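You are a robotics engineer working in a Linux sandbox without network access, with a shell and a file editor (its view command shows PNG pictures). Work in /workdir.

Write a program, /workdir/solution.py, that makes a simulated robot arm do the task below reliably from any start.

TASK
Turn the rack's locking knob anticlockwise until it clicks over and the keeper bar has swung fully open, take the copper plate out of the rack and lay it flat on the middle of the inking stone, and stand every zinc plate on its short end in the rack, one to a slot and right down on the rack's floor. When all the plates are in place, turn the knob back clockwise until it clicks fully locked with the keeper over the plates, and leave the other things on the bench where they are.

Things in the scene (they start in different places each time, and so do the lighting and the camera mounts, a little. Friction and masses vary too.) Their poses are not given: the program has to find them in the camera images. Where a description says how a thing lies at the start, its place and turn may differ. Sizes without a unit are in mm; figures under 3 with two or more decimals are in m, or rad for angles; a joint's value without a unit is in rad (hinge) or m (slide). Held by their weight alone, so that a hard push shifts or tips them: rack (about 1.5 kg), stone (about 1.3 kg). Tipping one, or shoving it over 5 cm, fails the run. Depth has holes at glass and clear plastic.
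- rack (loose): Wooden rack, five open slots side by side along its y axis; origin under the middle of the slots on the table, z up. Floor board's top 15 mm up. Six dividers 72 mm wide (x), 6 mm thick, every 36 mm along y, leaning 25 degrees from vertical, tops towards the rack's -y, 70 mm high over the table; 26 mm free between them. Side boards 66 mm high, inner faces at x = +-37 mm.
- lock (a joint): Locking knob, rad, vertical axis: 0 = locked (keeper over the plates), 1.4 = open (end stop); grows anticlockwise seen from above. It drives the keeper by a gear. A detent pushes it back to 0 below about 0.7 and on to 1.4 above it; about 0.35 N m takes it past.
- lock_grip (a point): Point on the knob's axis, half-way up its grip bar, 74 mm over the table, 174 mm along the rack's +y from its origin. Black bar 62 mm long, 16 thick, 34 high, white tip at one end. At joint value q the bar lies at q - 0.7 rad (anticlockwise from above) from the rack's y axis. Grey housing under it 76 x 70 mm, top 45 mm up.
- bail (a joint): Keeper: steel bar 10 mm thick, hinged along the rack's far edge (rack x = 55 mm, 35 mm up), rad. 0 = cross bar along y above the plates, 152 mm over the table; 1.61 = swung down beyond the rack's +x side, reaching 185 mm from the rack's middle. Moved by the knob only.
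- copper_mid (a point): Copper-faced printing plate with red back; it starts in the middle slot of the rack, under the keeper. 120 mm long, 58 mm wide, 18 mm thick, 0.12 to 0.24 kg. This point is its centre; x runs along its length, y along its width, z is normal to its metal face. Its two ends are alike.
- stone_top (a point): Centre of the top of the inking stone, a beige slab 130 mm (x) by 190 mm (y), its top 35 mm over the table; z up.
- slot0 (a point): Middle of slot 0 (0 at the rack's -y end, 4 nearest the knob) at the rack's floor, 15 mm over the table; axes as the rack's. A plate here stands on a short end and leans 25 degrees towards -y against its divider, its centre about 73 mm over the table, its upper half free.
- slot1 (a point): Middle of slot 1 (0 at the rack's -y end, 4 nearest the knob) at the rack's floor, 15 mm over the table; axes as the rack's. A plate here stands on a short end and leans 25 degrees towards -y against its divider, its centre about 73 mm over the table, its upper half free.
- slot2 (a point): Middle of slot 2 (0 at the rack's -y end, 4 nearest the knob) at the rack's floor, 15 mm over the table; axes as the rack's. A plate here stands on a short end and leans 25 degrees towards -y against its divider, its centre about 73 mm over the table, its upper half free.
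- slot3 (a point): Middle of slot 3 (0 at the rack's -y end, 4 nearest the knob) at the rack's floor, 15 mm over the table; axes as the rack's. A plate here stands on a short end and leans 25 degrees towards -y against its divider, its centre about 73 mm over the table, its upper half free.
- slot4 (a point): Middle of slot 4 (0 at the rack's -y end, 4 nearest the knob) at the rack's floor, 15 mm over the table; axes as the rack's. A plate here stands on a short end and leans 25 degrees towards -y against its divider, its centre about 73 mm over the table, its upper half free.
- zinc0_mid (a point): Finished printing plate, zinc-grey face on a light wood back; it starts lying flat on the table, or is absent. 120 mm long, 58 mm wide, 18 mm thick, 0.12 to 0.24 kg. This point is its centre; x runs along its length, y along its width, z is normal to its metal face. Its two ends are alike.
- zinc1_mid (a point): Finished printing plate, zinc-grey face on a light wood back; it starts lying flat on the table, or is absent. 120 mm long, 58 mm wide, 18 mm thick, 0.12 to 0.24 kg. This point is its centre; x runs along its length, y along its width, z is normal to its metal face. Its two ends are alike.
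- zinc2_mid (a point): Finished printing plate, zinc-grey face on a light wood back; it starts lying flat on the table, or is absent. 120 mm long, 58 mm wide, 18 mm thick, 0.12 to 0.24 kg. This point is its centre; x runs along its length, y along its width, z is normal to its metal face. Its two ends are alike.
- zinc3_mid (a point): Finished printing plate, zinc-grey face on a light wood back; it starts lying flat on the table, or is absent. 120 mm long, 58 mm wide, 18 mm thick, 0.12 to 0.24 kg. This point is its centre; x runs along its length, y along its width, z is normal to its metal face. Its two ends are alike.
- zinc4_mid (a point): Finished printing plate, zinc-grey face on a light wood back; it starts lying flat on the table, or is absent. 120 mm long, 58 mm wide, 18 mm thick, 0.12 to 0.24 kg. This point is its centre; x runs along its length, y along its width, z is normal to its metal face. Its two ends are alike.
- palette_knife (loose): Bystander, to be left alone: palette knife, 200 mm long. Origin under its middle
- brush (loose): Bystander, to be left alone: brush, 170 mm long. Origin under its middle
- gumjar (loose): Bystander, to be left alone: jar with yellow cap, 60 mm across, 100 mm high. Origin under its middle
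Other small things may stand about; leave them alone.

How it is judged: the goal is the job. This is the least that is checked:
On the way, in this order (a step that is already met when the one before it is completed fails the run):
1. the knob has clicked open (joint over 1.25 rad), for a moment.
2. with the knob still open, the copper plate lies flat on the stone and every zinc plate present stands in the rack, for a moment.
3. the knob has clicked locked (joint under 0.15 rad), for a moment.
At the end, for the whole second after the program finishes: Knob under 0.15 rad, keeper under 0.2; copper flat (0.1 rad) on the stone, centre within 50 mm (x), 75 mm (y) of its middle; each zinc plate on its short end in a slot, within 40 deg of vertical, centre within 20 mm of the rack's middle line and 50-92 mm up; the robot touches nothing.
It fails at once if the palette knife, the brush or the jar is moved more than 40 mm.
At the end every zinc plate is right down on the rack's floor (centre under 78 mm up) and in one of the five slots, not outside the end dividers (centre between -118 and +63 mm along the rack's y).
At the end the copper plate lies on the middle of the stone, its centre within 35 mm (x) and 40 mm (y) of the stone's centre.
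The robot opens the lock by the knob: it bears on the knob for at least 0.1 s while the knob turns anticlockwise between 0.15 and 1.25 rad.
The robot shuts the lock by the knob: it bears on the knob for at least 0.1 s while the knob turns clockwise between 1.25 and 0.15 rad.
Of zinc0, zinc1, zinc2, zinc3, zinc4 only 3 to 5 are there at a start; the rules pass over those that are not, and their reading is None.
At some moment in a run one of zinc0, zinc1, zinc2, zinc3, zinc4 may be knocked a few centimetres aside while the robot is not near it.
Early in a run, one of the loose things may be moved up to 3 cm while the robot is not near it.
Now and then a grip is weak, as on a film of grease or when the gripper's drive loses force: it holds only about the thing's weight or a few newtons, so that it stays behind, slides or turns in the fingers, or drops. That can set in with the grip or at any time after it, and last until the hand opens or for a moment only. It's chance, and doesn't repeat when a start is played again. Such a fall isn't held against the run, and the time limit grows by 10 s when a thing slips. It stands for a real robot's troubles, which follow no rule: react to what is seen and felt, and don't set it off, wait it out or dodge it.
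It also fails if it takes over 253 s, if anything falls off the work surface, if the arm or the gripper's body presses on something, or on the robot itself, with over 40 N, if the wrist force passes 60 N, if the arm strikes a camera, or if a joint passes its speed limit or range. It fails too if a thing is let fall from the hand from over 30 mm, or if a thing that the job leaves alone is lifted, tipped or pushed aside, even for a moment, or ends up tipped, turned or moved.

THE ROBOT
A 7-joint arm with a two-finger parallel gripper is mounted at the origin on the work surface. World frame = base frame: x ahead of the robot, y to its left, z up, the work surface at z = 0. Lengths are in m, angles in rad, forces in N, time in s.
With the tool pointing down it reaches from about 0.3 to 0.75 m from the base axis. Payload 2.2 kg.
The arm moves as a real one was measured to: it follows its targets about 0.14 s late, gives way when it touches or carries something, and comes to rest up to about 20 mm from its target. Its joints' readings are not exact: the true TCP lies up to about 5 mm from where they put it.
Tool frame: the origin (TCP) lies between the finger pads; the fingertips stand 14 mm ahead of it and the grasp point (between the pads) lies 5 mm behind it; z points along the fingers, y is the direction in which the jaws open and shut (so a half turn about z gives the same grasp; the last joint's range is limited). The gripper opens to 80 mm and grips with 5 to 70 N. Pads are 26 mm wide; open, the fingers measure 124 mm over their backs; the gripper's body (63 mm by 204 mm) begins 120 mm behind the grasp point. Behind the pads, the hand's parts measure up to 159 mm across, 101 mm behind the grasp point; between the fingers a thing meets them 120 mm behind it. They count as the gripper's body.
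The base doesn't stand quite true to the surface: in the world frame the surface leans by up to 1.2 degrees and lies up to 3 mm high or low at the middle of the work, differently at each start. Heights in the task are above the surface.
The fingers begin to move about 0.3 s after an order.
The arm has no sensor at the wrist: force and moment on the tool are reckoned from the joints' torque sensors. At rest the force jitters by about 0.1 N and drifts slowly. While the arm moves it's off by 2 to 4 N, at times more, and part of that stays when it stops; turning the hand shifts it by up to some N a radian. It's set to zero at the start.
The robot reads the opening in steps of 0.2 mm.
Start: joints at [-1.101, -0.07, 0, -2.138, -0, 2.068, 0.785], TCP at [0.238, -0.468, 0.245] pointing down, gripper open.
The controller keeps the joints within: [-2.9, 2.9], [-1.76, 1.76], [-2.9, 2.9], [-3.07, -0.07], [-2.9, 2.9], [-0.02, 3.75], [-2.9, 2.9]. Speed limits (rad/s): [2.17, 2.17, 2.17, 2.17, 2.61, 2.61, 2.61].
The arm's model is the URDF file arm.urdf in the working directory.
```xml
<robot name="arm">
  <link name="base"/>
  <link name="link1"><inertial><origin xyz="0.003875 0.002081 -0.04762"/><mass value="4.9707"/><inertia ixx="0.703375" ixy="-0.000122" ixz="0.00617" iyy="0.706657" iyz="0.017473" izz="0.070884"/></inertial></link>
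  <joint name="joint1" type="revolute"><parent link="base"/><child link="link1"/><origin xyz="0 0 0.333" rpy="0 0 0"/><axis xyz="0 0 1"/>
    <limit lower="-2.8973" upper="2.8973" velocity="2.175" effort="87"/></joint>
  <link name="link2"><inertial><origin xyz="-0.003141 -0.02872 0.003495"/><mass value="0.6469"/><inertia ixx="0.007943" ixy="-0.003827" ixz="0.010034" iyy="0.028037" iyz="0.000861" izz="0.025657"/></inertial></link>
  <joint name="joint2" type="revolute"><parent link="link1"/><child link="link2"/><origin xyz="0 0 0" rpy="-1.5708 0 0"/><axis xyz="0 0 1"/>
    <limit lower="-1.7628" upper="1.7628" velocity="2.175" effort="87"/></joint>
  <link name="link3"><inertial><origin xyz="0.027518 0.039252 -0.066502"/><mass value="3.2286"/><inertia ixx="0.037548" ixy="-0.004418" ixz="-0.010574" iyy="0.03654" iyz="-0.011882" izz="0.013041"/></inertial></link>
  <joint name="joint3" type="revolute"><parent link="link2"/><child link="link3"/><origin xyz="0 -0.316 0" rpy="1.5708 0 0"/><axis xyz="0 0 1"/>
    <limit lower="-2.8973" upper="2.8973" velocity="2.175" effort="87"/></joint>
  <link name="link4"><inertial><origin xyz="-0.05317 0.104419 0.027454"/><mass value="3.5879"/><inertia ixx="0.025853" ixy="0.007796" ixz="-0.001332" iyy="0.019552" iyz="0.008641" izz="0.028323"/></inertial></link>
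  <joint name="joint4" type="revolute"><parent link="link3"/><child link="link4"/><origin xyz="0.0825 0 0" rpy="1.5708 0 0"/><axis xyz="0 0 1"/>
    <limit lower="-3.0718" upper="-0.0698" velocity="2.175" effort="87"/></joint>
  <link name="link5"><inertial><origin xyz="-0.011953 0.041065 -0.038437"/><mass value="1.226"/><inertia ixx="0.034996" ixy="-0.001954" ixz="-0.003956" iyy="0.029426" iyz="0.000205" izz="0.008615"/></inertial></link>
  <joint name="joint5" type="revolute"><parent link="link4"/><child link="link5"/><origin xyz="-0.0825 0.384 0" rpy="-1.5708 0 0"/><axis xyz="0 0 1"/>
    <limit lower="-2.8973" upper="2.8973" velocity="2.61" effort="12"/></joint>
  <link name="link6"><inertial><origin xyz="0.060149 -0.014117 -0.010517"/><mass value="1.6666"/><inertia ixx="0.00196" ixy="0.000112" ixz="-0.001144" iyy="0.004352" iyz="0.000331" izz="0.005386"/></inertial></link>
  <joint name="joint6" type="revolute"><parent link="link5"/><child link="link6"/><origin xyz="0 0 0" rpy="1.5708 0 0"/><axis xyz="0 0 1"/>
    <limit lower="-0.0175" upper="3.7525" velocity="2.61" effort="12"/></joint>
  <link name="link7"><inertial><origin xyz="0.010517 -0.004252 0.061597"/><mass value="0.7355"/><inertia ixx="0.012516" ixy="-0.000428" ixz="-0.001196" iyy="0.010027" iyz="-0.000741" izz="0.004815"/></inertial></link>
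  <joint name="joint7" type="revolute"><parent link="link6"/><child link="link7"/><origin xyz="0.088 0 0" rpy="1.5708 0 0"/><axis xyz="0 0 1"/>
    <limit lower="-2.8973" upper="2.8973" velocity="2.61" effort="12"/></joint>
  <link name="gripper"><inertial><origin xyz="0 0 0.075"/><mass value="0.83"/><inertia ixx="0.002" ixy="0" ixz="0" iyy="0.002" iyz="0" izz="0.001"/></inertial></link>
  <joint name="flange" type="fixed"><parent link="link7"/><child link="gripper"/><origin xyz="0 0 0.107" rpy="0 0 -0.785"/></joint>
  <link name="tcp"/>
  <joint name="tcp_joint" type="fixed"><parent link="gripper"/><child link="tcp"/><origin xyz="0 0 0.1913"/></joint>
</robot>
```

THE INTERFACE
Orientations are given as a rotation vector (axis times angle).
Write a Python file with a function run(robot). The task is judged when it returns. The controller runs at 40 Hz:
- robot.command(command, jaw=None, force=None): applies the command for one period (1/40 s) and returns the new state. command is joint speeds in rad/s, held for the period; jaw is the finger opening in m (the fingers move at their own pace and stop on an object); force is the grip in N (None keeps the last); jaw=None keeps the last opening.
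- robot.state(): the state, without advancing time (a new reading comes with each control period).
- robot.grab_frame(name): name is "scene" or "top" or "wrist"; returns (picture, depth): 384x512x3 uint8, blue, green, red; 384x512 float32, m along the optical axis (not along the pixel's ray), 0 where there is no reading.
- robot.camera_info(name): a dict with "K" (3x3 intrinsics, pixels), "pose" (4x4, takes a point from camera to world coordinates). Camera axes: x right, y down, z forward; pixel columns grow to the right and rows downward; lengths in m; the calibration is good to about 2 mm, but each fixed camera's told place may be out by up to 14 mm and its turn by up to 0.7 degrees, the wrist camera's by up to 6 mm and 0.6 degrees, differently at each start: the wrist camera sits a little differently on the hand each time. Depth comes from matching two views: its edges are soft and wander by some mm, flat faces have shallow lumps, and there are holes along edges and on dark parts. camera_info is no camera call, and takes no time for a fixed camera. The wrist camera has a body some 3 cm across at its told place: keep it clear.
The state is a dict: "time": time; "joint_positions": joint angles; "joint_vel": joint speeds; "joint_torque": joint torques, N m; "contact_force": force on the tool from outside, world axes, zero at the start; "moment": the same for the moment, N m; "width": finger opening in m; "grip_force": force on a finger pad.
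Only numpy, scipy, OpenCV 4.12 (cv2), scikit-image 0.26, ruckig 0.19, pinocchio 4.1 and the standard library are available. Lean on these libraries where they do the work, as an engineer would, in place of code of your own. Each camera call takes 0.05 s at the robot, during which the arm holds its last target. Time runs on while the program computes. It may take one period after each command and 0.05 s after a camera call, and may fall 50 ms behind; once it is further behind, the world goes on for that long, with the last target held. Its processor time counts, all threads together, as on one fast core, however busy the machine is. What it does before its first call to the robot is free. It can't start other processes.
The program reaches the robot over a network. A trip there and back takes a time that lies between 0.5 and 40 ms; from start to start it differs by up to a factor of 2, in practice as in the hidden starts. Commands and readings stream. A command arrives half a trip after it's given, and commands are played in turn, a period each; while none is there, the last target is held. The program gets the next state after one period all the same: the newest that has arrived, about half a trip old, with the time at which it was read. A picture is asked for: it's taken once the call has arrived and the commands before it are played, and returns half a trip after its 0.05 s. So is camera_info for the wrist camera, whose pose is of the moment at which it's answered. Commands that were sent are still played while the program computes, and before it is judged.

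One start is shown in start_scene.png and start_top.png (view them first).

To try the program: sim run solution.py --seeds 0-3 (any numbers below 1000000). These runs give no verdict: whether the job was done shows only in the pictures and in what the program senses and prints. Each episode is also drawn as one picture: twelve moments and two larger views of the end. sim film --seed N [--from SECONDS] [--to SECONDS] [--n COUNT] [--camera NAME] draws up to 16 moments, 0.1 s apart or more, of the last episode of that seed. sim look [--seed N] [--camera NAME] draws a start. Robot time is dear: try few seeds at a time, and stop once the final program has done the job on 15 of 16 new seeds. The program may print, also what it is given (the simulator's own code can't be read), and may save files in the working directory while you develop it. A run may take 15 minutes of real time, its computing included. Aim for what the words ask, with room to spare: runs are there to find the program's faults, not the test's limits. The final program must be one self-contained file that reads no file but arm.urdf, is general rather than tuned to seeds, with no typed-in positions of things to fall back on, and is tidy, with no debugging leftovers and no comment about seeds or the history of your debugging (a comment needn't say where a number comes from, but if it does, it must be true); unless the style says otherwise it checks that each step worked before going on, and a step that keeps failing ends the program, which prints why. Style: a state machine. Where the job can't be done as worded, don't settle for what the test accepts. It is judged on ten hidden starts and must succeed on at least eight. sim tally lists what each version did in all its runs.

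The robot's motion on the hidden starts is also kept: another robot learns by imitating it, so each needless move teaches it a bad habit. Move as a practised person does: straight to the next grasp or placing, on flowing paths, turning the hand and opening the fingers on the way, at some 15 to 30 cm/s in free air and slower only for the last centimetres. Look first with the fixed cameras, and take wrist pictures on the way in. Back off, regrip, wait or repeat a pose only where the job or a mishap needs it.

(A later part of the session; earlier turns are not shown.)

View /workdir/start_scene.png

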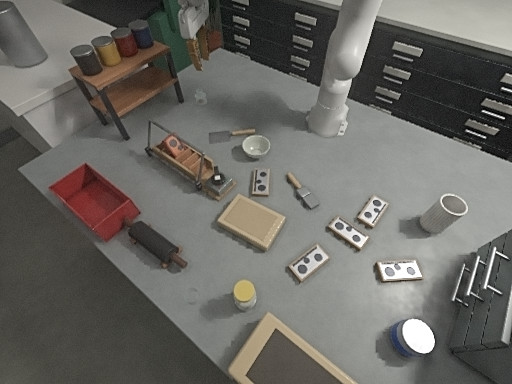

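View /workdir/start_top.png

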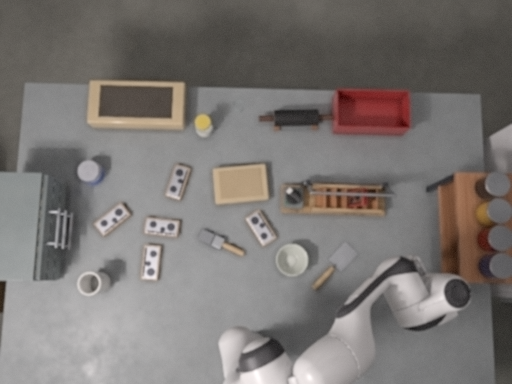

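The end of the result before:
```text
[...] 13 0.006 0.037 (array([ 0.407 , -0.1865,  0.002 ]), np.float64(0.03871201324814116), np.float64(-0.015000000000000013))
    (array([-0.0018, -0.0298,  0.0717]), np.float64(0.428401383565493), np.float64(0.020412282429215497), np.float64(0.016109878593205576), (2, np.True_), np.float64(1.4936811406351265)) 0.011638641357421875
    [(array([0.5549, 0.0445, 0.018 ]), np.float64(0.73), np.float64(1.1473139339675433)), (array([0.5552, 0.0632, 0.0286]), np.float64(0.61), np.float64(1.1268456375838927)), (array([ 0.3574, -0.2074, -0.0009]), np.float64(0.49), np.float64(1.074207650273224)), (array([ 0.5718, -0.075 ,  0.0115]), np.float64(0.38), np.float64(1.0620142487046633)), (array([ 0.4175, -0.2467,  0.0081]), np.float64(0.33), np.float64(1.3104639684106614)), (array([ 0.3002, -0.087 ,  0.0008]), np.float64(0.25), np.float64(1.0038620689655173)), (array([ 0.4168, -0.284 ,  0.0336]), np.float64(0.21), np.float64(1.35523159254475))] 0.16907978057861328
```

View /workdir/pics/p.png

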